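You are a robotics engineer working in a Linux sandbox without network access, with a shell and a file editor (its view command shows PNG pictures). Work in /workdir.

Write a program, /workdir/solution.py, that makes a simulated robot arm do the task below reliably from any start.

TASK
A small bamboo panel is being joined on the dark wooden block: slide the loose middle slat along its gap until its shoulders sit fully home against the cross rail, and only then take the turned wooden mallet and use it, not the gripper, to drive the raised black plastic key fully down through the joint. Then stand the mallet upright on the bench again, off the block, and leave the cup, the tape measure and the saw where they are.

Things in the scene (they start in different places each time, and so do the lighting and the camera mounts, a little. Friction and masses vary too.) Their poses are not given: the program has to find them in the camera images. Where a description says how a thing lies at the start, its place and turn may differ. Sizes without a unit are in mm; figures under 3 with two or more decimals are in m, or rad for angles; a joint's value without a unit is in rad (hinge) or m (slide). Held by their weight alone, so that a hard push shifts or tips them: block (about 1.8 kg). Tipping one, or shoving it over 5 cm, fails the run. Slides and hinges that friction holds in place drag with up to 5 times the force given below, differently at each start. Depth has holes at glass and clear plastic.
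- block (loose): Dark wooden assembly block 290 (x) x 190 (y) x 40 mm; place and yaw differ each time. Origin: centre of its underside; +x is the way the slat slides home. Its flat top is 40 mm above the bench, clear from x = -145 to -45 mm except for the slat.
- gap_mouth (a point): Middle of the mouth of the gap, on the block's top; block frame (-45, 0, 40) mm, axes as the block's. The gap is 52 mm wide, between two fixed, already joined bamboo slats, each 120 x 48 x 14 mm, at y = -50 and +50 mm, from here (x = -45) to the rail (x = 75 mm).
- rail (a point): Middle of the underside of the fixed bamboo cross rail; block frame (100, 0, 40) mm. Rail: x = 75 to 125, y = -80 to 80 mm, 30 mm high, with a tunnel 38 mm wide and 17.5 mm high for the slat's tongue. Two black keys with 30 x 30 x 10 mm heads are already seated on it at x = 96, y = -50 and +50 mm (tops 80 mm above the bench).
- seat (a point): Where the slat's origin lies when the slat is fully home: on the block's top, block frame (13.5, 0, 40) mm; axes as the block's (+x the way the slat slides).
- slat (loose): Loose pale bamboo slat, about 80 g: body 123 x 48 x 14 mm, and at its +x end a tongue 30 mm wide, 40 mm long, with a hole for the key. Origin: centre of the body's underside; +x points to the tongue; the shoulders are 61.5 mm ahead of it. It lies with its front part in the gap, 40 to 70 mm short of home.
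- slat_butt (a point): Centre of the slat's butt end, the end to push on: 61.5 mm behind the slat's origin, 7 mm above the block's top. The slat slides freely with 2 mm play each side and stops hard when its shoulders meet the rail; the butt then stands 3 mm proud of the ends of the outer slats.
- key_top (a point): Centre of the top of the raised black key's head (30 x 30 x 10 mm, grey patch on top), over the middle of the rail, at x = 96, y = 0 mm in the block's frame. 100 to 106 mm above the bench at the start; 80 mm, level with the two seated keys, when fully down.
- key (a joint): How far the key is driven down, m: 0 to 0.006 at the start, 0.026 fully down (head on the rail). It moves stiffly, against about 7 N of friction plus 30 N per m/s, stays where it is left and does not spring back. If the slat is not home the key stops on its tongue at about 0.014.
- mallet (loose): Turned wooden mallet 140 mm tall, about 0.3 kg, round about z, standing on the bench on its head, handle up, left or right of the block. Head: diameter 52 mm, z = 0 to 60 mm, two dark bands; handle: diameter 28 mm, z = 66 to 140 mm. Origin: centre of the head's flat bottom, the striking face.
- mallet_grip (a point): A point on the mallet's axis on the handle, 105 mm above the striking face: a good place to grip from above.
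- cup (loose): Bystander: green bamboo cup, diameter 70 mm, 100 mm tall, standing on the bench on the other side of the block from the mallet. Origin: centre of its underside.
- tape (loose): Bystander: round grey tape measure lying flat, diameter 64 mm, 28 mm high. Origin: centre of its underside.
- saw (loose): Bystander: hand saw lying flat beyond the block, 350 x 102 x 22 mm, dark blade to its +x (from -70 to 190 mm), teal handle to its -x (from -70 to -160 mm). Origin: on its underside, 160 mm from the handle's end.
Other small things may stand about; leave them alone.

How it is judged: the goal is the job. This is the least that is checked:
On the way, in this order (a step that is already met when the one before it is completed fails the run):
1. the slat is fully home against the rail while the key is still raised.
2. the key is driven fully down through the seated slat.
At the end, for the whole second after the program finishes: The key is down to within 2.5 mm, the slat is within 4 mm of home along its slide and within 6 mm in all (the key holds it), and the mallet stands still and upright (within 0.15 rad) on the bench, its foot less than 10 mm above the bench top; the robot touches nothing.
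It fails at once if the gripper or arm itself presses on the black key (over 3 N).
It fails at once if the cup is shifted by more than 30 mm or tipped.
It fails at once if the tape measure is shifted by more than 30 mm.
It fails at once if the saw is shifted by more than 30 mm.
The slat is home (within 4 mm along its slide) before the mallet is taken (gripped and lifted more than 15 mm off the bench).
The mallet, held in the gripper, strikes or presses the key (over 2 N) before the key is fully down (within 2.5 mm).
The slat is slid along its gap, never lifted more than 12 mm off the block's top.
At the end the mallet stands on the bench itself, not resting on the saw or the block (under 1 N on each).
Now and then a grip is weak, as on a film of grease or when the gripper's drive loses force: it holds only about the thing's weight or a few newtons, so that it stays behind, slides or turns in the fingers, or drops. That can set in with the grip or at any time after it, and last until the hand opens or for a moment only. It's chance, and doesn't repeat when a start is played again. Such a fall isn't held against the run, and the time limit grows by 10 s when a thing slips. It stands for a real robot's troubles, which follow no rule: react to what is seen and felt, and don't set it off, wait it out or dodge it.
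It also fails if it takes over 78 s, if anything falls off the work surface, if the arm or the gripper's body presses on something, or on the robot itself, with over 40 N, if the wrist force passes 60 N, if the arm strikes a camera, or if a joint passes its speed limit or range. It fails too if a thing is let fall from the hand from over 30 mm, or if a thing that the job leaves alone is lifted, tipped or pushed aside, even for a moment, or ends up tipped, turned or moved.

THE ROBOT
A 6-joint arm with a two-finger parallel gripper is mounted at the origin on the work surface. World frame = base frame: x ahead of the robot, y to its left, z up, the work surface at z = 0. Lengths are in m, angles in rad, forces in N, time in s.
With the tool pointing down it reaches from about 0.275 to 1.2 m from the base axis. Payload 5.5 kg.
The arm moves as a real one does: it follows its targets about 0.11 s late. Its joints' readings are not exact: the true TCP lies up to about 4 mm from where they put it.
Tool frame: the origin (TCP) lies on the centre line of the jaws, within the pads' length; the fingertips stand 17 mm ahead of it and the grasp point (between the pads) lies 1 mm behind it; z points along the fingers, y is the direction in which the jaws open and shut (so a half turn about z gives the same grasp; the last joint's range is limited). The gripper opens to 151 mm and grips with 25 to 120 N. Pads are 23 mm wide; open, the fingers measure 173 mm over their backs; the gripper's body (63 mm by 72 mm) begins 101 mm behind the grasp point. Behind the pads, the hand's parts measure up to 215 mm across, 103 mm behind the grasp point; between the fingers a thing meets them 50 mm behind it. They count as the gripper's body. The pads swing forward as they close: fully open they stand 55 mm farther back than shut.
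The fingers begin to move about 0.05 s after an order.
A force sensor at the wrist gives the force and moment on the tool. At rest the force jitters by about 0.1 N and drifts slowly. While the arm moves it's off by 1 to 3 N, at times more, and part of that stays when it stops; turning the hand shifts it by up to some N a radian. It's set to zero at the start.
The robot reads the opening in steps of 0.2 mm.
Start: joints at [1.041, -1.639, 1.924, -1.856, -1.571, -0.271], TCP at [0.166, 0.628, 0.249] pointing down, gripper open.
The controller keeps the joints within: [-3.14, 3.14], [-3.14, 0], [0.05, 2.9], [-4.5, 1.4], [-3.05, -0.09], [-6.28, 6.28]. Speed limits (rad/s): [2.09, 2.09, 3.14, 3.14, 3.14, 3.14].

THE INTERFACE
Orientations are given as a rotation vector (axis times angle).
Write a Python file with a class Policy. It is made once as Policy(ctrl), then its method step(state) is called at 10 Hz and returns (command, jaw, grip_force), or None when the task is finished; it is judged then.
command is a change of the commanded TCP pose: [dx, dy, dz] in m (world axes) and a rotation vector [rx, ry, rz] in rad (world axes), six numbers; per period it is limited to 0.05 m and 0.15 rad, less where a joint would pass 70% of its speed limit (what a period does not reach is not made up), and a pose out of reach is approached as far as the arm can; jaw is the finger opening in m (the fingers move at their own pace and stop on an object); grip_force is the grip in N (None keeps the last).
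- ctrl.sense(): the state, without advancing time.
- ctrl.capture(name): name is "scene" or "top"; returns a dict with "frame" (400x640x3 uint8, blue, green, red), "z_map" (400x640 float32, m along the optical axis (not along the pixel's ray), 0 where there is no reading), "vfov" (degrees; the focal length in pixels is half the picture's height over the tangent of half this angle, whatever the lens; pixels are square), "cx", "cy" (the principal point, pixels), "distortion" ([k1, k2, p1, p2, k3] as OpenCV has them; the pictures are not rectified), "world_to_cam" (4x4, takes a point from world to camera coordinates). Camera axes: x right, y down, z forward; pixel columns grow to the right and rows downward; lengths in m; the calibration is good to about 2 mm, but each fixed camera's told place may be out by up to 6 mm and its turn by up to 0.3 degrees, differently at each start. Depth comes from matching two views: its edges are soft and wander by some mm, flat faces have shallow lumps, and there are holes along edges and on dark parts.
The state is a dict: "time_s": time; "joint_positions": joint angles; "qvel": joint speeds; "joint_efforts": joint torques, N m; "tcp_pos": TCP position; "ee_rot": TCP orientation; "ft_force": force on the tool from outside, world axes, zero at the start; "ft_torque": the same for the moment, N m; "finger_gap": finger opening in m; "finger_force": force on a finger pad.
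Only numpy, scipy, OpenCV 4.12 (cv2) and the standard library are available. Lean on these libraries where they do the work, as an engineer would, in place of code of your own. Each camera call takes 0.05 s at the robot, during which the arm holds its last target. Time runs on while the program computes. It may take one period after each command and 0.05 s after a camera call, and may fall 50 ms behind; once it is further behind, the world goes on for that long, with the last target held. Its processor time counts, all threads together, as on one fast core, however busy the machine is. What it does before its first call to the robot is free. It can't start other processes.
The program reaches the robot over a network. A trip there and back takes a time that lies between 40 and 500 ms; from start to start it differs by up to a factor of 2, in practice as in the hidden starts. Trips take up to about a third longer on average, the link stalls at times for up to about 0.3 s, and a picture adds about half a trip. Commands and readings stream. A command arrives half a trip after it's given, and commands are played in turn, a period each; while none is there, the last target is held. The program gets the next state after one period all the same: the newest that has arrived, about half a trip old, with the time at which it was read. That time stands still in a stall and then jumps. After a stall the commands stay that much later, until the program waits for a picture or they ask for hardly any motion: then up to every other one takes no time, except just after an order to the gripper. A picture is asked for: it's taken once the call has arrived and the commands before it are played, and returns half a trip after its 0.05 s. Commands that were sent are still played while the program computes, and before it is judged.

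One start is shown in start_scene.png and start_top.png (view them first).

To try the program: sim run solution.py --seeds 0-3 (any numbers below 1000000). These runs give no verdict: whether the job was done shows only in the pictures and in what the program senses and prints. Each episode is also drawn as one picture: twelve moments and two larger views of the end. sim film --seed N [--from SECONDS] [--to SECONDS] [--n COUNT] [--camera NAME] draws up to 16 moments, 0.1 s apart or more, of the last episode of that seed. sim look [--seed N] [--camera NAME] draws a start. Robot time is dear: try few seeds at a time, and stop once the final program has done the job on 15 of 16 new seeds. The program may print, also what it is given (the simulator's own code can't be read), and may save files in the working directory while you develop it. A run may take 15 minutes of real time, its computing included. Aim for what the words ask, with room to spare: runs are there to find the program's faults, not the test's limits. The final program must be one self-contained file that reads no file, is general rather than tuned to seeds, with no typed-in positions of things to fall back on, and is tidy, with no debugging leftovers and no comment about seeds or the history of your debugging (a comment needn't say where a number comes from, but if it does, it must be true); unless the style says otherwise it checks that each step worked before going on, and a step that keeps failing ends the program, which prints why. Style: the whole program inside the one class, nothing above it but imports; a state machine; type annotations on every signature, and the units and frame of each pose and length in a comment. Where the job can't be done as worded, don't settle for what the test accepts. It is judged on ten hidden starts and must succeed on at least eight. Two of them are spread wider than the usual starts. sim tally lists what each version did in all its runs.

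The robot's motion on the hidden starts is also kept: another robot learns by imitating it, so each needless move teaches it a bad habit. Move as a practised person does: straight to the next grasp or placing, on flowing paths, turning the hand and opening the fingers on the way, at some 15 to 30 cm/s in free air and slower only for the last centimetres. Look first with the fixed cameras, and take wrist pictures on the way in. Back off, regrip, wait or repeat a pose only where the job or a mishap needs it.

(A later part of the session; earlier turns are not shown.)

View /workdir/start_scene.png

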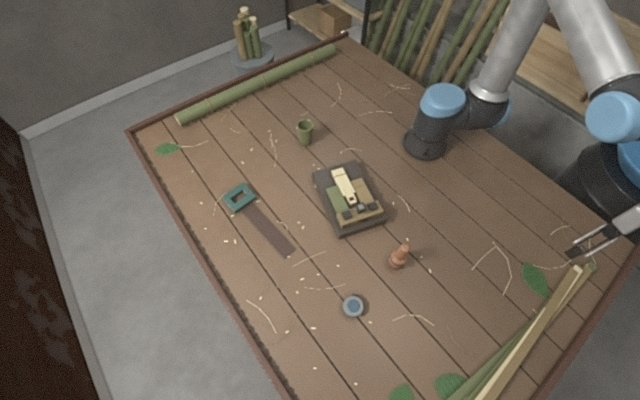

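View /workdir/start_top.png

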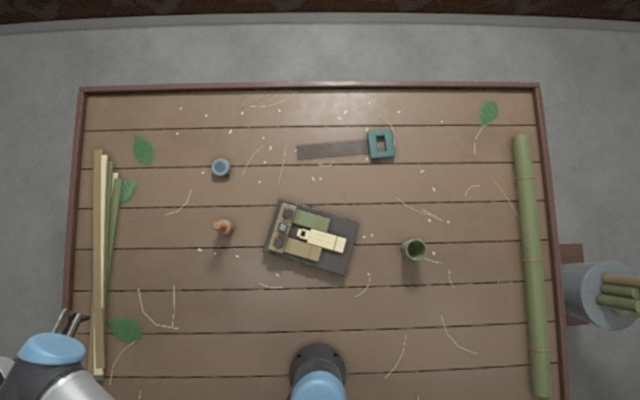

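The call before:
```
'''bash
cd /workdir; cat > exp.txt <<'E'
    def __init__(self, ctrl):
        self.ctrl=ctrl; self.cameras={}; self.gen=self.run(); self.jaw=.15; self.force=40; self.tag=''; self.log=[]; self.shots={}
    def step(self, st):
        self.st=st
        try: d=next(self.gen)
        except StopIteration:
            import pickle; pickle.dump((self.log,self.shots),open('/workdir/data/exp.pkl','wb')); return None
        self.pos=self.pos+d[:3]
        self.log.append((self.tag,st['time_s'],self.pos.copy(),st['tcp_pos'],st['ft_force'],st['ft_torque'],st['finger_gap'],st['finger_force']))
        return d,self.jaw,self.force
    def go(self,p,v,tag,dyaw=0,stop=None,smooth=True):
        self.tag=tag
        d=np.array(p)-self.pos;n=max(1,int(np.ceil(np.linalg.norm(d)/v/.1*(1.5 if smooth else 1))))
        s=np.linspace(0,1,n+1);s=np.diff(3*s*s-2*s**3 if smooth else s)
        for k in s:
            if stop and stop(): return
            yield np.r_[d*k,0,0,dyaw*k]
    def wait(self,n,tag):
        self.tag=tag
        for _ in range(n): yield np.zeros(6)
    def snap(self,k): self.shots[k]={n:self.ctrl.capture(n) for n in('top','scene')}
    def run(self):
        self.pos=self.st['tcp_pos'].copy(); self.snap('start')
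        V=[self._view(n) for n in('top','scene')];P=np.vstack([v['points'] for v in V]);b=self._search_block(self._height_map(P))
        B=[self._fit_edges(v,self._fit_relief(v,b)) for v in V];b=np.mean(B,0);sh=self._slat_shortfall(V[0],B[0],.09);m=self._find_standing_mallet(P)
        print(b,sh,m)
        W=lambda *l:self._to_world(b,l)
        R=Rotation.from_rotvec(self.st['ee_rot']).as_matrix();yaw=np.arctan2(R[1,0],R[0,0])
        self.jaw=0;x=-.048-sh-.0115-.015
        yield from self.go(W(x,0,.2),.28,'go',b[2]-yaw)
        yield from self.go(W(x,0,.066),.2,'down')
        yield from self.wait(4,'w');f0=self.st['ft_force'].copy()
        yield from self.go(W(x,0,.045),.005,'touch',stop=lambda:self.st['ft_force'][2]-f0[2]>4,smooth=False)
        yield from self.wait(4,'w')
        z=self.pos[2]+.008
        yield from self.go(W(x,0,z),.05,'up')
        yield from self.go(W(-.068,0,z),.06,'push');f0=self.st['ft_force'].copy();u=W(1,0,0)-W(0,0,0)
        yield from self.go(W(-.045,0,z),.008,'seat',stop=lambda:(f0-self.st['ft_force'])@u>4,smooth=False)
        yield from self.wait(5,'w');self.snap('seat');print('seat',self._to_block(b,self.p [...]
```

```text
seed 0: ran (38.98 s, 0.15 s of it while the program computed)
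  peaks (forces smoothed over 0.04 s; joint_speed as a share of its limit): {'wrist_N': 55.19, 'joint_speed': 0.37}
  printed:
    [ 0.51843817 -0.10404824  1.18123695] 0.04650000000000005 [0.42740459 0.28783314 0.        ]
    seat [-5.37241379e-02 -3.74929339e-16  6.20000000e-02]
seed 0 drawn, picture: /workdir/pics/film_9_0.png
1 run
go 0.00 [166.7 627.3 248.9] [-0.4  1.0  0.1] [0.0 0.0 0.0] [-0.0 -0.0  0.0] 150.8 0
go 1.02 [167.8 624.3 248.8] [-1.5  4.1  0.2] [ 0.3  0.1 -0.2] [ 0.0 -0.1  0.0] 150.8 0
go 1.12 [169.7 619.3 248.5] [-3.2  9.0  0.5] [-0.2  0.3 -0.0] [0.3 0.1 0.1] 147.1 0
go 1.23 [172.1 612.4 248.1] [-5.3 14.7  0.9] [0.1 0.4 0.1] [0.7 0.2 0.0] 135.5 0
go 1.32 [175.3 603.8 247.6] [-7.4 20.5  1.2] [-0.6  0.5 -0.2] [ 0.8  0.3 -0.1] 120.2 0
go 1.43 [179.0 593.5 247.0] [-9.4 26.1  1.5] [-0.1  0.6 -0.8] [ 0.6  0.2 -0.0] 101.7 0
go 1.52 [183.3 581.6 246.3] [-11.3  31.4   1.8] [-0.6  0.9  0.0] [0.7 0.1 0.1] 82.0 0
go 1.62 [188.2 568.2 245.5] [-13.2  36.4   2.1] [0.0 1.0 0.6] [ 0.7  0.2 -0.1] 65.9 0
go 1.73 [193.5 553.4 244.7] [-14.9  41.1   2.3] [ 0.2  1.1 -0.6] [0.5 0.2 0.0] 49.8 0
go 1.82 [199.4 537.2 243.7] [-16.5  45.6   2.7] [-0.0  0.6  0.1] [0.6 0.2 0.0] 33.8 0
go 1.92 [205.7 519.8 242.7] [-18.4  51.0   3.0] [0.7 0.4 0.3] [ 0.6  0.1 -0.0] 19.1 0
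go 2.02 [212.4 501.2 241.6] [-19.4  53.8   3.2] [ 0.5  0.7 -0.5] [0.6 0.0 0.1] 1.8 0
go 2.12 [219.6 481.6 240.5] [-20.7  57.4   3.4] [-0.8  0.6  0.1] [0.5 0.3 0.1] 0.0 0
go 2.23 [227.0 461.0 239.3] [-21.9  60.8   3.6] [-0.7  0.1  0.4] [0.3 0.2 0.0] 0.0 0
go 2.33 [234.9 439.4 238.0] [-23.0  64.0   3.8] [0.2 1.2 0.4] [ 0.3  0.1 -0.0] 0.0 0
go 2.42 [243.0 417.1 236.7] [-24.0  66.8   4.0] [ 0.1  0.5 -0.8] [ 0.4  0.1 -0.1] -0.0 0
go 2.52 [251.3 394.0 235.4] [-24.9  69.4   4.2] [-1.1 -0.1 -0.1] [ 0.6  0.0 -0.2] -0.0 0
go 2.62 [259.9 370.3 234.0] [-25.7  71.7   4.3] [ 0.4 -0.2 -0.0] [0.3 0.0 0.1] -0.0 0
go 2.73 [268.7 346.0 232.6] [-26.4  73.8   4.4] [ 0.8  1.1 -1.5] [ 0.3 -0.0  0.1] -0.0 0
go 2.83 [277.7 321.2 231.2] [-27.0  75.6   4.5] [-0.1  0.9  0.1] [ 0.2 -0.0 -0.1] 0.0 0
go 2.92 [286.8 296.0 229.7] [-27.6  77.1   4.6] [ 1.6 -0.1 -0.2] [0.1 0.1 0.0] -0.0 0
go 3.02 [296.1 270.6 228.2] [-28.0  78.3   4.7] [ 0.1 -1.1  1.7] [ 0.1 -0.1  0.0] -0.0 0
go 3.12 [305.4 244.9 226.8] [-28.3  79.3   4.7] [ 0.4  0.5 -0.4] [ 0.0  0.0 -0.0] 0.0 0
go 3.23 [314.7 219.1 225.3] [-28.6  80.1   4.8] [ 0.3 -1.2  0.3] [ 0.1 -0.0  0.0] 0.0 0
go 3.33 [324.1 193.3 223.8] [-28.7  80.5   4.9] [ 1.6 -1.2 -0.5] [ 0.2  0.1 -0.2] -0.0 0
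go 3.42 [333.5 167.5 222.3] [-28.8  80.7   4.8] [-0.3 -0.0  0.7] [ 0.2 -0.1 -0.1] 0.0 0
go 3.52 [342.8 141.8 220.8] [-28.7  80.7   4.8] [ 1.3  0.0 -1.0] [ 0.2 -0.0 -0.1] -0.0 0
go 3.62 [352.0 116.3 219.3] [-28.6  80.3   4.7] [-0.2 -0.4 -1.6] [ 0.1 -0.1  0.1] -0.0 0
go 3.73 [361.1  91.2 217.8] [-28.4  79.7   4.7] [-0.7 -0.2  0.1] [ 0.1 -0.2 -0.1] 0.0 0
go 3.83 [370.1  66.4 216.4] [-28.0  78.9   4.6] [ 1.8 -0.3  0.2] [ 0.0 -0.1 -0.1] 0.0 0
go 3.92 [378.9  42.1 215.0] [-27.7  77.7   4.5] [ 0.2  0.3 -0.7] [ 0.2 -0.2 -0.1] -0.0 0
go 4.03 [387.5  18.4 213.6] [-27.1  76.3   4.5] [0.1 0.9 0.1] [-0.0 -0.2 -0.1] -0.0 0
go 4.12 [395.9  -4.7 212.3] [-26.6  74.6   4.4] [ 0.7 -1.6 -0.6] [-0.0 -0.4 -0.1] 0.0 0
go 4.22 [404.0 -27.1 211.0] [-25.9  72.6   4.3] [ 1.0 -1.4  0.4] [ 0.1 -0.5  0.2] -0.0 0
go 4.33 [411.8 -48.6 209.7] [-25.1  70.3   4.1] [ 0.1 -0.1  0.1] [-0.0 -0.4 -0.1] 0.0 0
go 4.42 [419.3 -69.2 208.5] [-24.2  67.8   4.0] [-0.2 -0.3 -0.4] [-0.0 -0.4 -0.2] -0.0 0
go 4.53 [426.4 -88.9 207.4] [-23.2  65.0   3.8] [ 1.4  0.9 -0.7] [-0.1 -0.3 -0.0] 0.0 0
go 4.62 [ 433.1 -107.4  206.3] [-22.1  61.9   3.7] [ 1.7 -0.9 -0.2] [-0.1 -0.5 -0.0] 0.0 0
go 4.72 [ 439.4 -124.8  205.3] [-21.6  60.3   3.6] [ 0.6 -0.9  0.0] [-0.3 -0.5 -0.1] 0.0 0
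go 4.83 [ 445.3 -141.0  204.4] [-19.7  55.0   3.3] [ 1.2 -0.3 -0.9] [-0.2 -0.3  0.1] 0.0 0
go 4.92 [ 450.7 -155.8  203.5] [-18.3  51.1   3.0] [ 1.3 -0.2  0.5] [-0.1 -0.6 -0.1] 0.0 0
go 5.03 [ 455.5 -169.2  202.7] [-16.9  46.9   2.8] [ 1.5 -0.5 -0.5] [-0.1 -0.5  0.1] 0.0 0
go 5.12 [ 459.8 -181.1  202.0] [-15.3  42.5   2.5] [-0.6 -0.6 -0.9] [-0.3 -0.6 -0.0] 0.0 0
go 5.22 [ 463.6 -191.4  201.4] [-13.6  37.8   2.2] [ 2.0 -1.3 -0.1] [-0.3 -0.6  0.0] 0.0 0
go 5.33 [ 466.7 -200.0  200.9] [-11.8  32.8   1.9] [ 1.0 -0.4 -1.0] [-0.2 -0.5  0.1] 0.0 0
go 5.42 [ 469.2 -206.9  200.5] [-10.0  27.6   1.6] [ 0.8 -0.3 -0.6] [-0.4 -0.5  0.1] 0.0 0
go 5.53 [ 471.0 -211.9  200.2] [-8.0 22.1  1.3] [ 1.0 -0.8  0.6] [-0.5 -0.6 -0.2] 0.0 0
go 5.62 [ 472.1 -214.9  200.1] [-5.9 16.3  1.0] [ 0.7 -0.2 -0.1] [-0.4 -0.6 -0.2] 0.0 0
go 5.72 [ 472.5 -216.0  200.0] [-3.7 10.3  0.6] [ 1.7 -1.1  0.4] [-0.4 -0.7 -0.1] 0.0 0
down 5.83 [ 472.5 -216.0  196.9] [-1.8  5.1  3.4] [ 1.3 -0.8 -0.0] [-0.5 -0.6 -0.2] 0.0 0
down 5.92 [ 472.5 -216.0  188.3] [-0.6  1.8 11.8] [ 1.6 -0.6  0.4] [-0.7 -0.7 -0.0] 0.0 0
down 6.03 [ 472.5 -216.0  175.5] [-0.1  0.3 24.1] [ 1.2 -0.2  0.7] [-0.3 -0.5 -0.1] 0.0 0
down 6.12 [ 472.5 -216.0  159.7] [ 0.1 -0.1 36.9] [ 1.0 -0.0  1.1] [ 0.1 -0.5 -0.2] 0.0 0
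down 6.22 [ 472.5 -216.0  142.1] [ 0.2 -0.2 46.7] [ 0.5 -1.2  1.0] [-0.1 -0.5 -0.1] 0.0 0
down 6.32 [ 472.5 -216.0  123.9] [ 0.2 -0.2 54.0] [ 0.2 -1.0  1.4] [ 0.1 -0.3 -0.1] 0.0 0
down 6.42 [ 472.5 -216.0  106.3] [ 0.2 -0.2 55.2] [ 0.2 -0.4 -0.4] [ 0.2 -0.5 -0.1] 0.0 0
down 6.53 [ 472.5 -216.0   90.5] [ 0.2 -0.2 53.8] [ 0.3 -1.3 -0.0] [ 0.3 -0.5  0.0] 0.0 0
down 6.62 [ 472.5 -216.0   77.7] [ 0.2 -0.1 48.6] [ 0.6 -0.3  0.1] [ 0.1 -0.4 -0.2] 0.0 0
down 6.72 [ 472.5 -216.0   69.1] [ 0.1 -0.1 39.6] [ 1.7 -0.5  0.3] [ 0.3 -0.4 -0.1] 0.0 0
down 6.83 [ 472.5 -216.0   66.0] [ 0.0 -0.0 26.8] [ 1.9 -0.6 -0.4] [ 0.3 -0.5  0.0] -0.0 0
w 6.92 [ 472.5 -216.0   66.0] [-0.1  0.1 13.8] [ 0.2  0.1 -0.1] [ 0.2 -0.4 -0.2] 0.0 0
w 7.03 [ 472.5 -216.0   66.0] [-0.2  0.2  4.9] [ 1.1 -0.5 -1.1] [ 0.1 -0.4  0.1] 0.0 0
w 7.12 [ 472.5 -216.0   66.0] [-0.2  0.2  0.9] [ 0.8 -0.2 -0.3] [ 0.3 -0.4 -0.2] 0.0 0
w 7.22 [ 472.5 -216.0   66.0] [-0.1  0.1  0.0] [ 1.1 -0.1 -0.0] [ 0.2 -0.6 -0.1] 0.0 0
touch 7.33 [ 472.5 -216.0   65.5] [-0.0  0.0  0.5] [ 1.3 -0.0  0.1] [ 0.2 -0.4 -0.1] 0.0 0
touch 7.42 [ 472.5 -216.0   65.0] [-0.0  0.0  1.0] [ 1.1 -0.1 -0.2] [ 0.1 -0.6 -0.1] 0.0 0
touch 7.53 [ 472.5 -216.0   64.5] [ 0.0 -0.0  1.4] [ 1.2 -0.1  0.0] [ 0.2 -0.5  0.1] -0.0 0
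touch 7.62 [ 472.5 -216.0   64.0] [ 0.0 -0.0  1.6] [ 1.1 -0.0 -0.3] [ 0.2 -0.5 -0.1] 0.0 0
touch 7.72 [ 472.5 -216.0   63.5] [0.0 0.0 1.6] [ 1.0 -0.1 -0.1] [ 0.2 -0.6 -0.1] 0.0 0
touch 7.83 [ 472.5 -216.0   63.0] [0.0 0.0 1.6] [ 1.3 -0.0 -0.2] [ 0.3 -0.5 -0.1] -0.0 0
touch 7.92 [ 472.5 -216.0   62.5] [-0.0  0.0  1.6] [1.2 0.1 0.3] [ 0.1 -0.4 -0.2] 0.0 0
touch 8.03 [ 472.5 -216.0   62.0] [-0.0  0.0  1.6] [ 1.3 -0.3 -0.1] [ 0.0 -0.6 -0.1] 0.0 0
touch 8.12 [ 472.5 -216.0   61.5] [-0.0  0.0  1.6] [ 1.1 -0.1  0.1] [ 0.3 -0.4 -0.2] 0.0 0
touch 8.22 [ 472.5 -216.0   61.0] [-0.0  0.0  1.6] [ 1.2 -0.2  0.3] [ 0.1 -0.6 -0.1] 0.0 0
touch 8.32 [ 472.5 -216.0   60.5] [-0.0  0.0  1.6] [ 1.1 -0.7  0.2] [ 0.1 -0.5 -0.2] 0.0 0
touch 8.43 [ 472.5 -216.0   60.0] [0.0 0.0 1.6] [ 1.1 -0.3  0.1] [ 0.1 -0.5  0.1] 0.0 0
touch 8.52 [ 472.5 -216.0   59.5] [ 0.0 -0.0  1.6] [ 1.0 -0.1 -0.1] [ 0.1 -0.4 -0.0] 0.0 0
touch 8.62 [ 472.5 -216.0   59.0] [-0.0  0.0  1.6] [ 1.2 -0.6 -0.1] [ 0.1 -0.4 -0.1] -0.0 0
touch 8.72 [ 472.5 -216.0   58.5] [-0.0  0.0  1.6] [ 1.3 -0.2  0.2] [ 0.3 -0.5 -0.0] 0.0 0
touch 8.82 [ 472.5 -216.0   58.0] [0.0 0.0 1.6] [ 1.0 -0.2 -0.2] [-0.0 -0.5 -0.1] -0.0 0
touch 8.92 [ 472.5 -216.0   57.5] [-0.0  0.0  1.6] [ 0.9 -0.2  0.1] [ 0.1 -0.5 -0.0] 0.0 0
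touch 9.03 [ 472.5 -216.0   57.0] [-0.0  0.0  1.6] [ 1.0 -0.4  0.2] [ 0.1 -0.4 -0.1] -0.0 0
touch 9.12 [ 472.5 -216.0   56.5] [-0.0 -0.0  1.6] [ 1.0 -0.2  0.3] [ 0.1 -0.4 -0.1] 0.0 0
touch 9.22 [ 472.5 -216.0   56.0] [-0.0  0.0  1.6] [ 0.9 -0.5 -0.1] [ 0.1 -0.4 -0.0] 0.0 0
touch 9.32 [ 472.5 -216.0   55.5] [-0.0  0.0  1.6] [ 1.1 -0.2  0.1] [ 0.1 -0.5  0.0] -0.0 0
touch 9.43 [ 472.5 -216.0   55.0] [-0.0  0.0  1.6] [ 1.1 -0.2  0.3] [ 0.2 -0.5 -0.0] 0.0 0
touch 9.53 [ 472.5 -216.0   54.5] [0.0 0.0 1.6] [ 1.2 -0.3 -0.1] [ 0.0 -0.5 -0.1] 0.0 0
touch 9.62 [ 472.5 -216.0   54.0] [-0.0  0.0  1.6] [ 1.3 -0.2  0.2] [ 0.0 -0.5  0.1] -0.0 0
w 9.72 [ 472.5 -216.0   54.0] [ 0.0 -0.0  1.3] [-0.2  0.6  4.7] [ 4.3  3.6 -0.1] 0.0 3
w 9.82 [ 472.5 -216.0   54.0] [ 0.1 -0.1  1.2] [-5.6  6.0 20.3] [26.1 26.8 -0.1] 0.0 10
w 9.93 [ 472.5 -216.0   54.0] [ 0.5 -0.3  1.1] [-6.4  7.8 27.4] [33.2 30.7  0.2] 0.0 14
w 10.03 [ 472.5 -216.0   54.0] [ 0.6 -0.5  1.1] [-6.9  8.2 28.6] [35.1 31.8  0.2] 0.0 14
up 10.12 [ 472.5 -216.0   56.1] [ 0.7 -0.5 -1.0] [-7.0  8.3 28.9] [35.1 31.9  0.3] 0.0 14
up 10.22 [ 472.5 -216.0   59.9] [ 0.7 -0.5 -4.8] [-7.1  8.3 29.1] [35.0 32.1  0.4] 0.0 14
up 10.32 [ 472.5 -216.0   62.0] [ 0.7 -0.5 -6.9] [-6.8  8.1 28.4] [34.4 30.9  0.5] 0.0 14
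push 10.43 [ 472.8 -215.3   62.0] [ 0.0 -0.9 -6.5] [ 1.2 -0.3 -0.4] [ 0.0 -0.3 -0.0] 0.0 0
push 10.53 [ 473.6 -213.3   62.0] [-1.2 -2.7 -4.3] [ 1.0 -0.4 -0.0] [ 0.2 -0.2 -0.0] -0.0 0
push 10.62 [ 474.9 -210.2   62.0] [-2.3 -5.8 -1.4] [ 1.3 -0.5  0.3] [ 0.0 -0.5 -0.1] 0.0 0
push 10.72 [ 476.5 -206.3   62.0] [-3.8 -9.4 -0.1] [ 1.1 -0.8  0.0] [-0.3 -0.5 -0.1] 0.0 0
push 10.82 [ 478.4 -201.7   62.0] [ -5.2 -12.7   0.0] [ 0.9 -1.0 -0.2] [-0.3 -0.3 -0.1] 0.0 0
push 10.93 [ 480.4 -196.7   62.0] [ -6.3 -15.3   0.0] [ 1.1 -0.8 -0.4] [-0.3 -0.2  0.0] 0.0 0
push 11.03 [ 482.5 -191.5   62.0] [ -7.0 -17.2   0.0] [ 1.1 -0.9  0.1] [-0.2 -0.5 -0.0] -0.0 0
push 11.12 [ 484.7 -186.3   62.0] [ -7.5 -18.3   0.0] [ 0.6 -0.8 -0.1] [-0.1 -0.4 -0.0] -0.0 0
push 11.22 [ 486.7 -181.2   62.0] [ -7.6 -18.5   0.0] [ 1.1 -0.2 -0.1] [-0.1 -0.4  0.0] 0.0 0
push 11.32 [ 488.6 -176.7   62.0] [ -7.4 -18.1   0.0] [ 0.2 -0.9 -0.2] [-1.0  0.1  0.1] 0.0 0
push 11.43 [ 490.2 -172.7   62.0] [ -6.9 -16.8   0.0] [ 1.1 -1.4 -1.2] [-0.8 -0.1  0.0] 0.0 0
push 11.53 [ 491.5 -169.7   62.0] [ -6.0 -14.8   0.0] [ 0.8 -0.8 -0.6] [-0.7  0.0  0.1] 0.0 0
push 11.62 [ 492.3 -167.7   62.0] [ -4.9 -12.0   0.0] [ 0.7 -0.8  0.4] [-0.7 -0.1 -0.0] 0.0 0
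push 11.72 [ 492.6 -167.0   62.0] [-3.4 -8.4  0.0] [ 1.2 -0.9  0.4] [-0.6 -0.1  0.0] 0.0 0
seat 11.82 [ 492.9 -166.2   62.0] [-2.3 -5.5  0.0] [ 0.7 -0.6  0.2] [-0.6  0.0  0.0] 0.0 0
seat 11.93 [ 493.2 -165.5   62.0] [-1.5 -3.6  0.0] [ 1.3 -0.8  0.0] [-0.7 -0.3 -0.1] 0.0 0
seat 12.03 [ 493.5 -164.8   62.0] [-1.2 -2.8  0.0] [ 1.0 -0.8 -0.4] [-0.9 -0.1 -0.1] 0.0 0
seat 12.12 [ 493.8 -164.0   62.0] [-1.1 -2.7  0.0] [ 1.2 -0.8 -0.1] [-0.9 -0.2 -0.1] 0.0 0
seat 12.22 [ 494.1 -163.3   62.0] [-1.1 -2.7  0.0] [ 0.8 -0.4 -0.1] [-1.0 -0.1  0.0] 0.0 0
seat 12.32 [ 494.4 -162.6   62.0] [-1.1 -2.7  0.0] [ 0.8 -0.3 -0.2] [-1.0 -0.1  0.1] 0.0 0
seat 12.43 [ 494.7 -161.8   62.0] [-1.1 -2.7  0.0] [ 0.8 -0.2 -0.4] [-0.9 -0.1  0.0] 0.0 0
seat 12.53 [ 495.0 -161.1   62.0] [-1.1 -2.7  0.0] [ 0.9 -0.3 -0.2] [-1.0 -0.1 -0.1] 0.0 0
seat 12.62 [ 495.3 -160.4   62.0] [-1.1 -2.7  0.0] [ 1.0 -0.5 -0.1] [-0.9 -0.0 -0.1] 0.0 0
seat 12.72 [ 495.6 -159.6   62.0] [-1.1 -2.7  0.0] [ 0.9 -0.5 -0.0] [-1.0 -0.0 -0.0] 0.0 0
seat 12.82 [ 495.9 -158.9   62.0] [-1.1 -2.7  0.0] [ 1.0 -0.6 -0.4] [-0.9 -0.1 -0.0] 0.0 0
seat 12.93 [ 496.2 -158.1   62.0] [-1.1 -2.7  0.0] [ 1.0 -0.7 -0.2] [-0.8 -0.2 -0.0] 0.0 0
seat 13.03 [ 496.5 -157.4   62.0] [-1.1 -2.7  0.0] [ 1.1 -1.0 -0.2] [-0.9 -0.2  0.0] 0.0 0
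seat 13.12 [ 496.8 -156.7   62.0] [-1.1 -2.7  0.0] [ 1.0 -0.6  0.1] [-1.1 -0.2 -0.0] 0.0 0
seat 13.22 [ 497.1 -155.9   62.0] [-1.1 -2.7  0.0] [ 0.8 -0.9 -0.0] [-0.9 -0.1 -0.0] 0.0 0
seat 13.32 [ 497.4 -155.2   62.0] [-1.1 -2.7  0.0] [ 1.0 -0.9 -0.2] [-0.9  0.1 -0.1] 0.0 0
seat 13.43 [ 497.7 -154.5   62.0] [-1.1 -2.7  0.0] [ 0.9 -0.5  0.1] [-0.9  0.1  0.1] 0.0 0
seat 13.53 [ 498.0 -153.7   62.0] [-1.1 -2.7  0.0] [ 0.8 -0.5 -0.0] [-0.7 -0.1 -0.0] 0.0 0
w 13.62 [ 498.0 -153.7   62.0] [-0.8 -2.3  0.1] [-0.6 -6.4 -0.7] [-23.1   4.7  -0.2] 0.0 3
w 13.72 [ 498.0 -153.7   62.0] [-0.5 -1.7  0.2] [-0.6 -5.6 -0.7] [-20.3   4.1  -0.1] 0.0 3
w 13.82 [ 498.0 -153.7   62.0] [-0.2 -1.0  0.2] [-0.3 -5.5 -0.6] [-20.3   4.0  -0.0] 0.0 3
w 13.93 [ 498.0 -153.7   62.0] [-0.0 -0.6  0.2] [-0.1 -5.5 -0.4] [-19.9   4.1  -0.1] 0.0 3
w 14.03 [ 498.0 -153.7   62.0] [ 0.0 -0.5  0.2] [-0.2 -5.4 -0.6] [-20.3   4.4  -0.2] 0.0 3
back 14.12 [ 497.4 -155.3   62.0] [0.7 1.1 0.2] [-0.3 -5.4 -0.6] [-20.2   4.4  -0.2] 0.0 3
back 14.70 [ 495.9 -159.0   62.0] [2.2 4.8 0.2] [-0.2 -5.5 -0.4] [-20.2   4.2   0.1] 0.0 3
back 14.79 [ 494.0 -163.5   62.0] [3.9 9.1 0.2] [ 0.3 -3.5 -0.6] [-12.7   2.1  -0.0] 0.0 2
back 14.89 [ 492.5 -167.2   62.0] [ 4.9 11.9  0.0] [ 1.0 -0.1 -0.1] [ 1.0 -0.7 -0.0] -0.0 0
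back 15.00 [ 491.9 -168.8   62.0] [ 4.1 10.1 -0.0] [ 0.9 -0.2 -0.4] [ 0.4 -0.5 -0.2] 0.0 0
up 15.10 [ 491.9 -168.8   66.7] [ 2.4  5.9 -4.7] [1.0 0.4 0.3] [-0.1 -0.4 -0.1] 0.0 0
up 15.20 [ 491.9 -168.8   79.4] [  1.0   2.4 -17.4] [ 1.0 -0.8 -0.1] [-0.6 -0.3  0.1] -0.0 0
up 15.30 [ 491.9 -168.8   97.8] [  0.1   0.6 -35.2] [ 0.9 -0.6 -1.1] [-0.4 -0.2 -0.1] 0.0 0
up 15.40 [ 491.9 -168.8  119.5] [ -0.2   0.2 -52.4] [ 1.0 -0.4 -1.3] [ 0.2 -0.2 -0.1] 0.0 0
up 15.50 [ 491.9 -168.8  142.5] [ -0.3   0.2 -63.9] [ 1.3 -0.7 -0.8] [ 0.3 -0.5 -0.2] 0.0 0
up 15.60 [ 491.9 -168.8  164.2] [ -0.1   0.1 -68.4] [ 1.9 -1.0 -0.7] [ 0.2 -0.5 -0.0] 0.0 0
up 15.70 [ 491.9 -168.8  182.6] [  0.1  -0.1 -65.8] [ 1.2 -0.3 -0.3] [ 0.2 -0.5 -0.0] 0.0 0
up 15.79 [ 491.9 -168.8  195.3] [  0.2  -0.1 -57.8] [ 2.3  0.1 -0.2] [ 0.2 -0.4 -0.1] 0.0 0
up 15.89 [ 491.9 -168.8  200.0] [  0.3  -0.2 -40.8] [ 1.9 -0.3 -0.1] [ 0.2 -0.6 -0.0] 0.0 0
over 16.00 [ 491.6 -166.7  200.0] [  0.6  -2.4 -20.5] [ 1.0 -0.3  1.7] [-0.1 -0.5 -0.0] 0.0 0
over 16.10 [ 490.7 -160.5  200.0] [ 1.5 -8.6 -7.3] [ 1.7 -0.3  1.4] [ 0.0 -0.5 -0.0] 0.0 0
over 16.19 [ 489.3 -150.7  200.0] [  2.9 -18.1  -1.5] [ 1.7 -0.7  0.7] [-0.6 -0.7 -0.1] 3.8 0
over 16.29 [ 487.4 -137.5  200.0] [  4.3 -29.3  -0.0] [ 1.4 -1.5  0.1] [-1.3 -0.5 -0.1] 19.7 0
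over 16.40 [ 485.2 -121.3  200.0] [  5.6 -39.4   0.0] [ 0.4 -1.7  0.2] [-1.3 -0.7 -0.0] 37.0 0
over 16.50 [ 482.5 -102.5  200.0] [  6.9 -48.8   0.0] [ 1.3 -0.9  0.2] [-1.0 -0.5 -0.1] 53.1 0
over 16.60 [479.5 -81.5 200.0] [  8.4 -59.0  -0.0] [ 0.8 -1.6  0.0] [-1.5 -0.5  0.0] 68.7 0
over 16.70 [476.3 -58.5 200.0] [  9.9 -69.6   0.0] [ 0.6 -0.7 -0.2] [-1.6 -0.5 -0.1] 69.9 0
over 16.80 [472.8 -33.9 200.0] [ 11.0 -77.0   0.0] [ 1.6 -0.6  0.1] [-1.0 -0.6 -0.2] 69.9 0
over 16.90 [469.2  -8.1 200.0] [ 11.9 -82.8   0.0] [ 2.4 -0.6 -0.1] [-1.0 -0.5 -0.1] 69.9 0
over 17.00 [465.4  18.6 200.0] [ 12.6 -87.4   0.0] [ 1.0 -1.0 -0.1] [-0.7 -0.4  0.0] 69.9 0
over 17.09 [461.6  45.8 200.0] [ 13.4 -92.9   0.0] [ 1.6 -1.2  0.8] [-0.5 -0.3  0.0] 69.9 0
over 17.20 [457.7  73.2 200.0] [ 13.5 -93.0   0.0] [ 1.6 -1.5 -0.5] [-0.3 -0.2 -0.1] 69.9 0
over 17.30 [453.9 100.4 200.0] [ 13.6 -94.0   0.0] [-0.3 -0.1 -0.1] [-0.2 -0.4 -0.1] 69.9 0
over 17.40 [450.1 127.1 200.0] [ 13.6 -93.7   0.0] [ 0.3 -0.3 -0.5] [-0.1 -0.1 -0.2] 69.9 0
over 17.50 [446.4 152.9 200.0] [ 13.4 -92.3   0.0] [ 1.0  0.5 -0.2] [ 0.1 -0.2  0.1] 69.9 0
over 17.60 [443.0 177.5 200.0] [ 13.0 -89.6   0.0] [ 1.1  0.5 -1.6] [ 0.1 -0.2 -0.1] 69.9 0
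< truncated lines 171-184 >
...1 58.1] [ 0.6 -1.3  0.5] [-0.1 -0.1 -0.1] 69.9 0
down 19.10 [427.4 287.8 107.2] [ 0.3  0.1 52.5] [ 0.8 -0.6  0.4] [ 0.2 -0.3  0.0] 69.9 0
down 19.20 [427.4 287.8 103.0] [ 0.2  0.1 38.9] [ 0.4 -0.5  0.7] [-0.0 -0.3  0.0] 69.9 0
w 19.30 [427.4 287.8 103.0] [ 0.0  0.0 22.5] [ 0.0 -0.3 -0.7] [ 0.0 -0.3 -0.2] 69.9 0
w 19.40 [427.4 287.8 103.0] [-0.1 -0.0  9.6] [ 1.1 -0.7 -2.4] [-0.1 -0.6  0.0] 69.9 0
close 19.50 [427.4 287.8 103.0] [-0.3 -0.1  2.4] [ 1.1 -0.1 -0.9] [-0.1 -0.4  0.0] 69.9 0
close 20.05 [427.4 287.8 103.0] [0.0 0.0 0.0] [ 1.1 -0.1  0.1] [ 0.3 -0.4 -0.1] 69.9 0
close 20.15 [427.4 287.8 103.0] [0.0 0.0 0.0] [ 1.5 -0.2  0.1] [ 0.3 -0.4 -0.1] 64.9 0
close 20.25 [427.4 287.8 103.0] [-0.0  0.0 -0.0] [1.3 0.0 0.1] [ 0.2 -0.5 -0.1] 49.0 0
close 20.35 [427.4 287.8 103.0] [-0.0  0.0  0.0] [1.3 0.0 0.1] [ 0.0 -0.3 -0.1] 33.0 0
close 20.45 [427.4 287.8 103.0] [0.6 0.2 0.7] [0.8 0.2 7.6] [1.5 3.3 0.1] 24.3 101
close 20.55 [427.4 287.8 103.0] [0.6 0.2 0.6] [ 0.2 -0.1  8.8] [1.1 5.3 0.1] 24.3 101
close 20.65 [427.4 287.8 103.0] [0.6 0.2 0.6] [0.3 0.1 9.0] [0.9 5.4 0.1] 24.3 101
close 20.75 [427.4 287.8 103.0] [0.6 0.2 0.6] [ 0.4 -0.1  9.0] [ 0.9  5.3 -0.0] 24.3 101
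close 20.85 [427.4 287.8 103.0] [0.6 0.2 0.6] [ 0.2 -0.1  9.0] [0.9 5.3 0.0] 24.3 101
close 20.95 [427.4 287.8 103.0] [0.6 0.2 0.6] [0.3 0.1 9.0] [1.1 5.2 0.1] 24.3 101
close 21.05 [427.4 287.8 103.0] [0.6 0.2 0.6] [ 0.3 -0.1  9.0] [1.0 5.4 0.1] 24.3 101
lift 21.15 [427.4 287.8 106.2] [ 0.6  0.2 -2.6] [0.4 0.1 8.8] [1.0 5.4 0.1] 24.3 101
lift 21.67 [427.4 287.8 114.9] [  0.6   0.2 -11.3] [0.4 0.0 8.9] [1.0 5.2 0.1] 24.3 101
lift 21.77 [427.4 287.8 128.0] [  0.3   0.1 -24.2] [ 2.1  0.5 -3.6] [ 0.8 -1.5 -0.1] 24.1 101
lift 21.86 [427.4 287.8 144.2] [ -0.5  -0.1 -38.4] [ 1.4 -0.6 -4.9] [-0.0  0.2  0.1] 24.1 101
lift 21.97 [427.4 287.8 162.2] [ -0.6  -0.2 -48.2] [ 0.6  0.2 -4.7] [-0.1 -0.1 -0.0] 24.1 101
lift 22.07 [427.4 287.8 180.8] [ -0.5  -0.1 -54.5] [ 1.5 -0.4 -3.9] [ 0.0 -0.3 -0.1] 24.1 101
lift 22.17 [427.4 287.8 198.8] [ -0.3  -0.1 -56.9] [ 0.8  0.4 -5.1] [-0.0 -0.3  0.0] 24.1 101
lift 22.27 [427.4 287.8 215.0] [ -0.2  -0.1 -55.4] [ 1.2 -0.0 -3.2] [ 0.1 -0.4 -0.1] 24.1 101
lift 22.36 [427.4 287.8 228.1] [ -0.1  -0.0 -51.6] [ 0.6  0.9 -4.2] [ 0.1 -0.4  0.1] 24.1 101
lift 22.47 [427.4 287.8 236.8] [ -0.1  -0.0 -40.9] [ 0.3  0.2 -3.7] [ 0.1 -0.3 -0.2] 24.1 101
lift 22.57 [427.4 287.8 240.0] [ -0.0  -0.0 -27.8] [ 0.7 -0.1 -2.5] [ 0.1 -0.6 -0.0] 24.1 101
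carry 22.67 [428.5 285.1 240.0] [ -1.2   2.7 -14.5] [ 1.1 -0.2 -2.6] [ 0.0 -0.5  0.0] 24.1 101
carry 22.77 [431.8 277.4 240.0] [-4.4 10.4 -5.3] [ 0.9 -0.4 -2.0] [ 0.1 -0.5 -0.1] 24.1 101
carry 22.87 [436.8 265.4 240.0] [-9.3 22.0 -1.2] [ 1.5  1.0 -3.1] [1.1 0.1 0.1] 24.1 101
carry 22.97 [443.5 249.6 240.0] [-14.9  35.1  -0.4] [-0.2  0.8 -4.0] [2.3 0.8 0.0] 24.1 101
carry 23.07 [451.5 230.7 240.0] [-20.0  47.0  -0.4] [-0.3  0.9 -2.7] [ 2.4  0.6 -0.0] 24.1 101
carry 23.17 [460.5 209.3 240.0] [-24.2  57.0  -0.4] [-0.3  1.3 -3.8] [ 2.1  0.7 -0.1] 24.1 101
carry 23.27 [470.3 186.0 240.0] [-27.6  65.1  -0.4] [ 0.1  0.4 -3.5] [1.6 0.4 0.1] 24.1 101
carry 23.37 [480.6 161.4 240.0] [-30.1  71.3  -0.3] [ 1.3  1.3 -3.2] [ 1.5  0.2 -0.0] 24.1 101
carry 23.47 [491.2 136.3 240.0] [-31.8  75.5  -0.3] [ 0.6 -1.0 -4.0] [ 1.0 -0.1  0.0] 24.1 101
carry 23.57 [501.7 111.1 240.0] [-32.7  77.7  -0.3] [ 2.2  0.4 -3.9] [ 0.8 -0.1 -0.1] 24.1 101
carry 23.67 [512.0  86.6 240.0] [-32.7  78.0  -0.3] [-1.6  0.6 -4.5] [ 0.6 -0.1  0.1] 24.1 101
carry 23.77 [521.8  63.3 240.0] [-32.0  76.4  -0.4] [ 0.5  1.4 -2.5] [ 0.2 -0.1 -0.0] 24.1 101
carry 23.87 [530.9  41.9 240.0] [-30.5  72.8  -0.3] [ 1.0 -0.0 -3.7] [-0.1 -0.3 -0.0] 24.1 101
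carry 23.97 [538.8  23.0 240.0] [-28.2  67.2  -0.3] [ 2.1 -1.1 -4.0] [-0.5 -0.4  0.1] 24.1 101
carry 24.07 [545.5   7.2 240.0] [-25.0  59.6  -0.3] [ 0.0  0.6 -5.1] [-0.7 -0.7 -0.1] 24.1 101
carry 24.17 [550.5  -4.8 240.0] [-21.1  50.1  -0.3] [ 1.0 -0.6 -3.7] [-1.3 -0.9 -0.0] 24.1 101
carry 24.26 [553.8 -12.5 240.0] [-16.9  40.1  -0.3] [ 2.6 -1.0 -3.8] [-1.6 -1.0  0.0] 24.1 101
carry 24.37 [554.9 -15.2 240.0] [-10.7  25.2  -0.4] [ 0.6 -0.8 -3.7] [-1.9 -1.2 -0.1] 24.1 101
down 24.47 [554.9 -15.2 236.1] [-5.5 12.8  3.5] [ 0.9 -1.6 -3.5] [-2.1 -1.4 -0.2] 24.1 101
down 24.57 [554.9 -15.2 227.5] [-2.1  4.6 12.2] [ 1.9 -1.1 -3.3] [-2.5 -1.6 -0.2] 24.1 101
down 24.67 [554.9 -15.2 218.9] [-0.5  0.9 20.2] [ 1.0 -0.5 -2.9] [-1.6 -1.2 -0.1] 24.1 101
down 24.77 [554.9 -15.2 215.0] [-0.1  0.1 20.6] [ 0.6 -0.6 -2.8] [-0.2 -0.8 -0.1] 24.1 101
w 24.87 [554.9 -15.2 215.0] [-0.1  0.0 13.2] [ 0.9 -0.1 -3.8] [ 0.1 -0.3 -0.1] 24.1 101
w 24.97 [554.9 -15.2 215.0] [-0.3  0.1  5.2] [ 0.5  0.1 -4.7] [ 0.2 -0.1 -0.1] 24.1 101
w 25.07 [554.9 -15.2 215.0] [-0.5  0.2  0.6] [ 1.4 -0.1 -4.9] [ 0.2 -0.3 -0.1] 24.1 101
w 25.17 [554.9 -15.2 215.0] [-0.4  0.1 -0.4] [ 1.1 -0.2 -4.1] [ 0.3 -0.5 -0.1] 24.1 101
press 25.27 [554.9 -15.2 213.1] [-0.3  0.1  1.5] [ 1.1 -0.4 -4.0] [ 0.1 -0.3 -0.1] 24.1 101
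press 25.77 [554.9 -15.2 211.1] [-0.3  0.1  3.5] [ 1.2 -0.1 -3.8] [ 0.1 -0.4 -0.0] 24.1 101
press 25.88 [554.9 -15.2 209.2] [-0.2  0.1  5.2] [ 1.2 -0.1 -3.5] [ 0.1 -0.4 -0.1] 24.1 101
press 25.98 [554.9 -15.2 207.3] [-0.2  0.1  5.6] [ 0.9 -0.1 -3.4] [ 0.0 -0.4  0.1] 24.1 101
press 26.07 [554.9 -15.2 205.4] [-0.3  0.1  5.8] [ 1.1 -0.4 -3.4] [ 0.1 -0.3 -0.1] 24.1 101
press 26.18 [554.9 -15.2 203.4] [-0.3  0.1  5.7] [ 1.0 -0.3 -3.9] [ 0.0 -0.5  0.2] 24.1 101
press 26.28 [554.9 -15.2 201.5] [-0.3  0.1  5.7] [ 0.9  0.0 -3.8] [ 0.1 -0.5  0.0] 24.1 101
press 26.38 [554.9 -15.2 199.6] [ 0.0 -0.0  6.2] [-1.8 -0.5  6.7] [ 2.8 11.9  0.2] 24.1 102
press 26.48 [554.9 -15.2 197.6] [ 0.1 -0.1  6.4] [-1.6  0.2  7.0] [ 3.3 12.4  0.1] 24.1 102
press 26.58 [554.9 -15.2 195.7] [ 0.1 -0.1  6.4] [-1.8  0.1  6.9] [ 3.2 12.4  0.1] 24.1 102
press 26.68 [554.9 -15.2 193.8] [ 0.1 -0.1  6.4] [-2.0  0.5  6.7] [ 3.1 12.5 -0.1] 24.1 102
press 26.78 [554.9 -15.2 191.9] [ 0.1 -0.1  6.4] [-1.8 -0.3  6.7] [ 3.3 12.5  0.0] 24.1 102
press 26.88 [554.9 -15.2 189.9] [ 0.1 -0.1  6.4] [-2.1  0.3  6.7] [ 3.4 12.7  0.1] 24.1 102
press 26.92 [554.9 -15.2 188.0] [ 0.1 -0.1  7.7] [-1.7  0.4  6.6] [ 3.3 12.7  0.1] 24.1 102
creep 26.92 [554.9 -15.2 187.7] [ 0.1 -0.1  8.0] [-1.7  0.4  6.6] [ 3.3 12.7  0.1] 24.1 102
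creep 27.18 [554.9 -15.2 187.4] [ 0.1 -0.1  4.8] [-1.2  0.1  6.1] [ 3.0 10.9  0.2] 24.1 102
creep 27.28 [554.9 -15.2 187.1] [ 0.2 -0.1  4.8] [-1.4  0.3  6.6] [ 3.5 12.4  0.1] 24.1 102
creep 27.38 [554.9 -15.2 186.8] [ 0.2 -0.1  3.5] [-1.6  0.2  6.5] [ 3.2 11.9  0.1] 24.1 102
creep 27.48 [554.9 -15.2 186.5] [ 0.2 -0.1  2.2] [-1.1  0.2  6.5] [2.3 9.3 0.1] 24.1 102
creep 27.57 [554.9 -15.2 186.2] [ 0.2 -0.1  1.9] [-1.1  0.3  6.4] [ 2.6 10.0  0.0] 24.1 102
creep 27.68 [554.9 -15.2 185.9] [ 0.2 -0.1  1.9] [-1.3  0.2  6.1] [ 2.9 10.3 -0.0] 24.1 102
creep 27.78 [554.9 -15.2 185.6] [ 0.2 -0.1  1.9] [-1.3  0.5  6.4] [ 2.8 10.4 -0.1] 24.1 102
creep 27.88 [554.9 -15.2 185.3] [ 0.2 -0.1  1.9] [-1.4  0.2  6.1] [ 2.8 10.5 -0.0] 24.1 102
creep 27.98 [554.9 -15.2 185.0] [ 0.2 -0.1  1.9] [-1.5  0.1  6.3] [ 2.9 10.5  0.2] 24.1 102
creep 28.08 [554.9 -15.2 184.8] [ 0.2 -0.1  1.9] [-1.0  0.2  6.3] [ 2.8 10.5 -0.0] 24.1 102
creep 28.18 [554.9 -15.2 184.5] [ 0.2 -0.1  1.9] [-1.4  0.2  6.3] [ 2.9 10.6 -0.0] 24.1 102
creep 28.27 [554.9 -15.2 184.2] [ 0.2 -0.1  1.9] [-1.5  0.2  6.2] [ 2.8 10.4  0.1] 24.1 102
creep 28.38 [554.9 -15.2 183.9] [ 0.2 -0.1  1.9] [-1.2  0.2  6.4] [ 2.6 10.5  0.1] 24.1 102
creep 28.42 [554.9 -15.2 183.6] [ 0.2 -0.1  2.0] [-1.6  0.3  6.6] [ 2.8 10.5  0.1] 24.1 102
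creep 28.42 [554.9 -15.2 183.3] [ 0.2 -0.1  2.3] [-1.6  0.3  6.6] [ 2.8 10.5  0.1] 24.1 102
creep 28.68 [554.9 -15.2 183.0] [ 0.2 -0.1  1.9] [-1.1  0.2  6.5] [ 2.8 10.6 -0.0] 24.1 102
creep 28.78 [554.9 -15.2 182.7] [ 0.2 -0.1  1.9] [-1.2  0.2  6.3] [ 2.8 10.3  0.2] 24.1 102
creep 28.88 [554.9 -15.2 182.4] [ 0.2 -0.1  2.0] [-1.3  0.1  6.4] [ 3.0 10.7  0.0] 24.1 102
creep 28.98 [554.9 -15.2 182.1] [ 0.2 -0.1  2.0] [-1.1  0.3  6.3] [ 3.0 10.6  0.0] 24.1 102
creep 29.08 [554.9 -15.2 181.8] [ 0.2 -0.1  2.0] [-1.3  0.2  6.4] [ 2.9 10.7  0.1] 24.1 102
creep 29.18 [554.9 -15.2 181.5] [ 0.2 -0.1  2.1] [-2.6  0.4  9.8] [ 4.4 15.9  0.1] 24.1 102
creep 29.28 [554.9 -15.2 181.2] [ 0.3 -0.1  2.3] [-3.9  0.7 13.7] [ 6.4 22.8  0.3] 24.1 103
creep 29.38 [554.9 -15.2 180.9] [ 0.4 -0.2  2.5] [-5.2  1.1 17.7] [ 8.7 29.6  0.1] 24.1 103
creep 29.48 [554.9 -15.2 180.6] [ 0.5 -0.2  2.8] [-6.6  1.7 21.9] [10.8 36.4  0.2] 24.1 104
creep 29.58 [554.9 -15.2 180.3] [ 0.7 -0.3  3.0] [-6.8  1.8 24.1] [10.9 36.2  0.5] 24.1 104
creep 29.68 [554.9 -15.2 180.0] [ 0.9 -0.3  3.3] [-7.7  2.0 27.6] [12.1 40.9  0.2] 24.1 105
creep 29.78 [554.9 -15.2 179.7] [ 1.0 -0.4  3.5] [-8.7  2.4 31.3] [13.8 45.7  0.6] 24.1 105
creep 29.88 [554.9 -15.2 179.4] [ 1.2 -0.4  3.7] [-9.6  2.5 34.7] [15.2 50.3  0.3] 24.1 105
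w 29.98 [554.9 -15.2 179.4] [ 1.3 -0.5  3.7] [-10.2   3.0  38.4] [16.5 54.9  0.5] 24.1 106
w 30.08 [554.9 -15.2 179.4] [ 1.4 -0.5  3.6] [-11.4   3.0  41.8] [18.1 59.3  0.6] 24.1 106
w 30.15 [554.9 -15.2 179.4] [ 1.5 -0.5  3.6] [-12.3   3.1  44.4] [19.0 62.5  0.5] 24.1 107
w 30.15 [554.9 -15.2 179.4] [ 1.5 -0.5  3.6] [-12.3   3.1  44.4] [19.0 62.5  0.5] 24.1 107
up 30.38 [554.9 -15.2 185.8] [ 1.9 -0.7 -2.9] [-14.1   4.0  51.9] [22.2 72.8  0.6] 24.1 108
up 30.95 [554.9 -15.2 199.7] [  1.9  -0.7 -16.9] [-14.4   4.0  52.9] [22.8 73.8  0.7] 24.1 108
up 31.05 [554.9 -15.2 213.7] [  1.6  -0.5 -30.5] [-7.4  2.4 25.9] [12.9 40.3  0.3] 24.1 105
up 31.15 [554.9 -15.2 220.0] [ -0.3   0.1 -33.8] [ 0.4  0.1 -6.6] [0.7 1.1 0.0] 24.1 101
carry 31.25 [553.8 -12.5 220.0] [  0.7  -2.5 -22.4] [ 1.8  0.2 -5.3] [ 0.0 -0.7 -0.0] 24.1 101
carry 31.35 [550.5  -4.8 220.0] [  4.3 -10.4  -9.4] [ 1.3 -0.4 -2.3] [-0.0 -0.9 -0.2] 24.1 101
carry 31.45 [545.5   7.2 220.0] [  9.4 -22.1  -2.0] [ 1.1 -1.0 -1.9] [-1.3 -0.9 -0.0] 24.1 101
carry 31.55 [538.8  23.0 220.0] [ 14.7 -35.1  -0.4] [ 1.7 -1.4 -3.3] [-2.4 -1.3 -0.1] 24.1 101
carry 31.65 [530.9  41.9 220.0] [ 19.6 -46.9  -0.3] [ 1.7 -1.1 -3.7] [-2.3 -1.3 -0.0] 24.1 101
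carry 31.75 [521.8  63.3 220.0] [ 23.8 -56.9  -0.4] [ 1.3 -0.2 -3.3] [-1.9 -1.1 -0.2] 24.1 101
carry 31.85 [512.0  86.6 220.0] [ 27.2 -65.0  -0.4] [ 1.2  0.3 -4.0] [-1.7 -1.1 -0.1] 24.1 101
carry 31.95 [501.7 111.1 220.0] [ 29.8 -71.0  -0.4] [ 0.2 -0.9 -4.4] [-1.4 -0.8 -0.0] 24.1 101
carry 32.05 [491.2 136.3 220.0] [ 31.6 -75.2  -0.3] [ 1.5  0.1 -3.2] [-1.1 -0.8  0.1] 24.1 101
carry 32.15 [480.6 161.4 220.0] [ 32.6 -77.4  -0.3] [ 0.8 -0.3 -3.1] [-0.8 -0.7 -0.1] 24.1 101
carry 32.24 [470.3 186.0 220.0] [ 33.6 -79.7  -0.3] [ 1.2 -0.2 -4.8] [-0.5 -0.6 -0.0] 24.1 101
carry 32.35 [460.5 209.3 220.0] [ 32.1 -76.0  -0.3] [ 0.9 -1.2 -5.0] [-0.1 -0.3 -0.0] 24.1 101
carry 32.45 [451.5 230.7 220.0] [ 30.5 -72.4  -0.3] [ 0.5  0.0 -3.3] [ 0.2 -0.2 -0.0] 24.1 101
carry 32.55 [443.5 249.6 220.0] [ 28.2 -66.8  -0.3] [ 0.6  0.0 -3.5] [ 0.7 -0.0 -0.1] 24.1 101
carry 32.65 [436.8 265.4 220.0] [ 25.0 -59.3  -0.3] [ 1.3 -0.7 -3.9] [ 0.9  0.3 -0.0] 24.1 101
carry 32.75 [431.8 277.4 220.0] [ 20.9 -49.9  -0.3] [ 1.6  0.2 -2.8] [ 1.2  0.2 -0.2] 24.1 101
carry 32.85 [428.5 285.1 220.0] [ 16.1 -38.5  -0.3] [ 0.6 -0.4 -4.4] [ 1.4  0.4 -0.1] 24.1 101
carry 32.95 [427.4 287.8 220.0] [ 10.4 -25.1  -0.3] [ 1.2  0.4 -4.3] [1.7 0.6 0.1] 24.1 101
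down 33.05 [427.4 287.8 216.2] [  5.1 -12.7   3.4] [ 0.9  0.9 -3.8] [ 2.2  0.8 -0.1] 24.1 101
down 33.15 [427.4 287.8 206.1] [ 1.6 -4.6 13.5] [ 1.7  1.2 -4.1] [ 2.4  0.7 -0.2] 24.1 101
down 33.25 [427.4 287.8 191.5] [ 0.1 -0.9 27.7] [ 1.5  0.6 -3.0] [ 1.6  0.1 -0.0] 24.1 101
down 33.35 [427.4 287.8 174.1] [-0.0 -0.1 41.5] [ 2.2 -0.6 -2.0] [ 0.4 -0.5 -0.0] 24.1 101
down 33.45 [427.4 287.8 155.9] [-0.0  0.0 50.5] [ 0.8  0.6 -2.6] [-0.0 -0.2 -0.0] 24.1 101
down 33.55 [427.4 287.8 138.5] [ 0.0  0.0 54.1] [ 1.0 -0.8 -2.5] [-0.2 -0.4  0.0] 24.1 101
down 33.65 [427.4 287.8 123.9] [-0.0  0.0 52.0] [ 2.5 -0.5 -3.0] [-0.1 -0.1 -0.0] 24.1 101
down 33.75 [427.4 287.8 113.8] [-0.1 -0.0 44.2] [ 1.8 -0.8 -4.9] [ 0.0 -0.1 -0.0] 24.1 101
down 33.85 [427.4 287.8 110.0] [-0.3 -0.1 30.7] [ 2.3 -1.5 -3.7] [-0.1 -0.2 -0.2] 24.1 101
w 33.95 [427.4 287.8 110.0] [-0.4 -0.1 16.0] [ 1.2 -0.5 -3.8] [-0.2 -0.0 -0.1] 24.1 101
w 34.05 [427.4 287.8 110.0] [-0.5 -0.1  5.6] [ 1.2 -0.3 -5.0] [-0.1 -0.1 -0.2] 24.1 101
w 34.15 [427.4 287.8 110.0] [-0.6 -0.2  0.7] [ 1.5 -0.3 -4.6] [ 0.1 -0.3 -0.1] 24.1 101
set 34.25 [427.4 287.8 109.2] [-0.5 -0.1  0.5] [ 1.0 -0.4 -3.8] [ 0.1 -0.4 -0.1] 24.1 101
set 34.35 [427.4 287.8 108.5] [-0.4 -0.1  1.2] [ 1.4 -0.2 -3.7] [-0.1 -0.3 -0.1] 24.1 101
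set 34.45 [427.4 287.8 107.7] [-0.3 -0.1  1.9] [ 1.0 -0.3 -3.5] [ 0.1 -0.3 -0.2] 24.1 101
set 34.55 [427.4 287.8 106.9] [-0.3 -0.1  2.1] [ 0.9 -0.1 -3.4] [ 0.1 -0.3 -0.0] 24.1 101
set 34.65 [427.4 287.8 106.2] [-0.3 -0.1  2.1] [ 1.2 -0.2 -3.3] [ 0.0 -0.4 -0.0] 24.1 101
set 34.75 [427.4 287.8 105.4] [-0.3 -0.1  2.1] [ 1.3 -0.1 -3.4] [ 0.1 -0.5 -0.1] 24.1 101
set 34.85 [427.4 287.8 104.6] [-0.3 -0.1  2.1] [ 1.2  0.1 -3.7] [-0.0 -0.2 -0.1] 24.1 101
set 34.95 [427.4 287.8 103.8] [-0.3 -0.1  2.1] [ 1.2 -0.4 -3.7] [ 0.2 -0.5 -0.0] 24.1 101
set 35.05 [427.4 287.8 103.1] [-0.3 -0.1  2.1] [ 1.2 -0.2 -3.9] [ 0.0 -0.2 -0.1] 24.1 101
set 35.15 [427.4 287.8 102.3] [-0.3 -0.1  2.1] [ 1.3 -0.5 -3.9] [ 0.0 -0.3 -0.0] 24.1 101
w 35.25 [427.4 287.8 102.3] [-0.2 -0.0  1.4] [-1.1 -0.9  5.8] [-1.8  7.8  0.2] 24.1 102
w 35.35 [427.4 287.8 102.3] [0.3 0.1 1.3] [-3.9 -1.6 16.4] [-4.5 21.5  0.1] 24.1 103
w 35.45 [427.4 287.8 102.3] [0.8 0.3 1.2] [-5.9 -2.3 23.0] [-6.5 29.1  0.2] 24.1 104
w 35.55 [427.4 287.8 102.3] [0.9 0.3 1.2] [-5.9 -2.3 23.2] [-6.7 29.3  0.4] 24.1 104
open 35.65 [427.4 287.8 102.3] [1.0 0.3 1.2] [-5.9 -2.5 23.0] [-6.6 29.3  0.2] 24.1 104
open 36.17 [427.4 287.8 102.3] [1.0 0.3 1.2] [-5.7 -2.5 23.1] [-6.8 29.4  0.3] 24.1 104
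open 36.27 [427.4 287.8 102.3] [0.5 0.2 0.7] [-0.1 -0.6 -0.7] [-0.4  0.6  0.0] 29.3 0
open 36.37 [427.4 287.8 102.3] [0.0 0.0 0.1] [ 0.9 -0.3  0.0] [-0.2 -0.4 -0.0] 45.2 0
open 36.47 [427.4 287.8 102.3] [-0.0  0.0  0.0] [ 1.0 -0.3  0.1] [-0.1 -0.3  0.0] 61.1 0
open 36.57 [427.4 287.8 102.3] [0.0 0.0 0.0] [ 0.9 -0.2 -0.0] [-0.1 -0.4 -0.1] 69.9 0
open 36.67 [427.4 287.8 102.3] [-0.0  0.0  0.0] [ 0.9 -0.2 -0.2] [-0.0 -0.3  0.0] 69.9 0
open 36.77 [427.4 287.8 102.3] [-0.0  0.0  0.0] [ 0.9 -0.4 -0.1] [-0.0 -0.3 -0.1] 69.9 0
up 36.86 [427.4 287.8 107.2] [-0.0  0.0 -4.9] [ 0.9 -0.3  0.1] [-0.0 -0.4  0.1] 69.9 0
up 36.97 [427.4 287.8 119.7] [ -0.0   0.0 -17.4] [ 0.9 -0.3 -0.0] [ 0.1 -0.3  0.1] 69.9 0
up 37.07 [427.4 287.8 136.8] [ -0.2  -0.0 -33.9] [ 1.1 -0.5 -0.8] [-0.0 -0.1 -0.1] 69.9 0
up 37.16 [427.4 287.8 155.5] [ -0.3  -0.1 -48.6] [ 0.9 -0.2 -1.4] [ 0.1 -0.4 -0.1] 69.9 0
up 37.27 [427.4 287.8 172.6] [ -0.3  -0.1 -53.9] [ 1.5 -0.4 -0.5] [-0.0 -0.3 -0.1] 69.9 0
up 37.37 [427.4 287.8 185.1] [ -0.1  -0.0 -50.4] [1.5 0.5 0.6] [ 0.1 -0.5 -0.1] 69.9 0
up 37.47 [427.4 287.8 190.0] [  0.1   0.0 -37.1] [ 0.5 -0.4 -1.2] [ 0.0 -0.4 -0.1] 69.9 0
```

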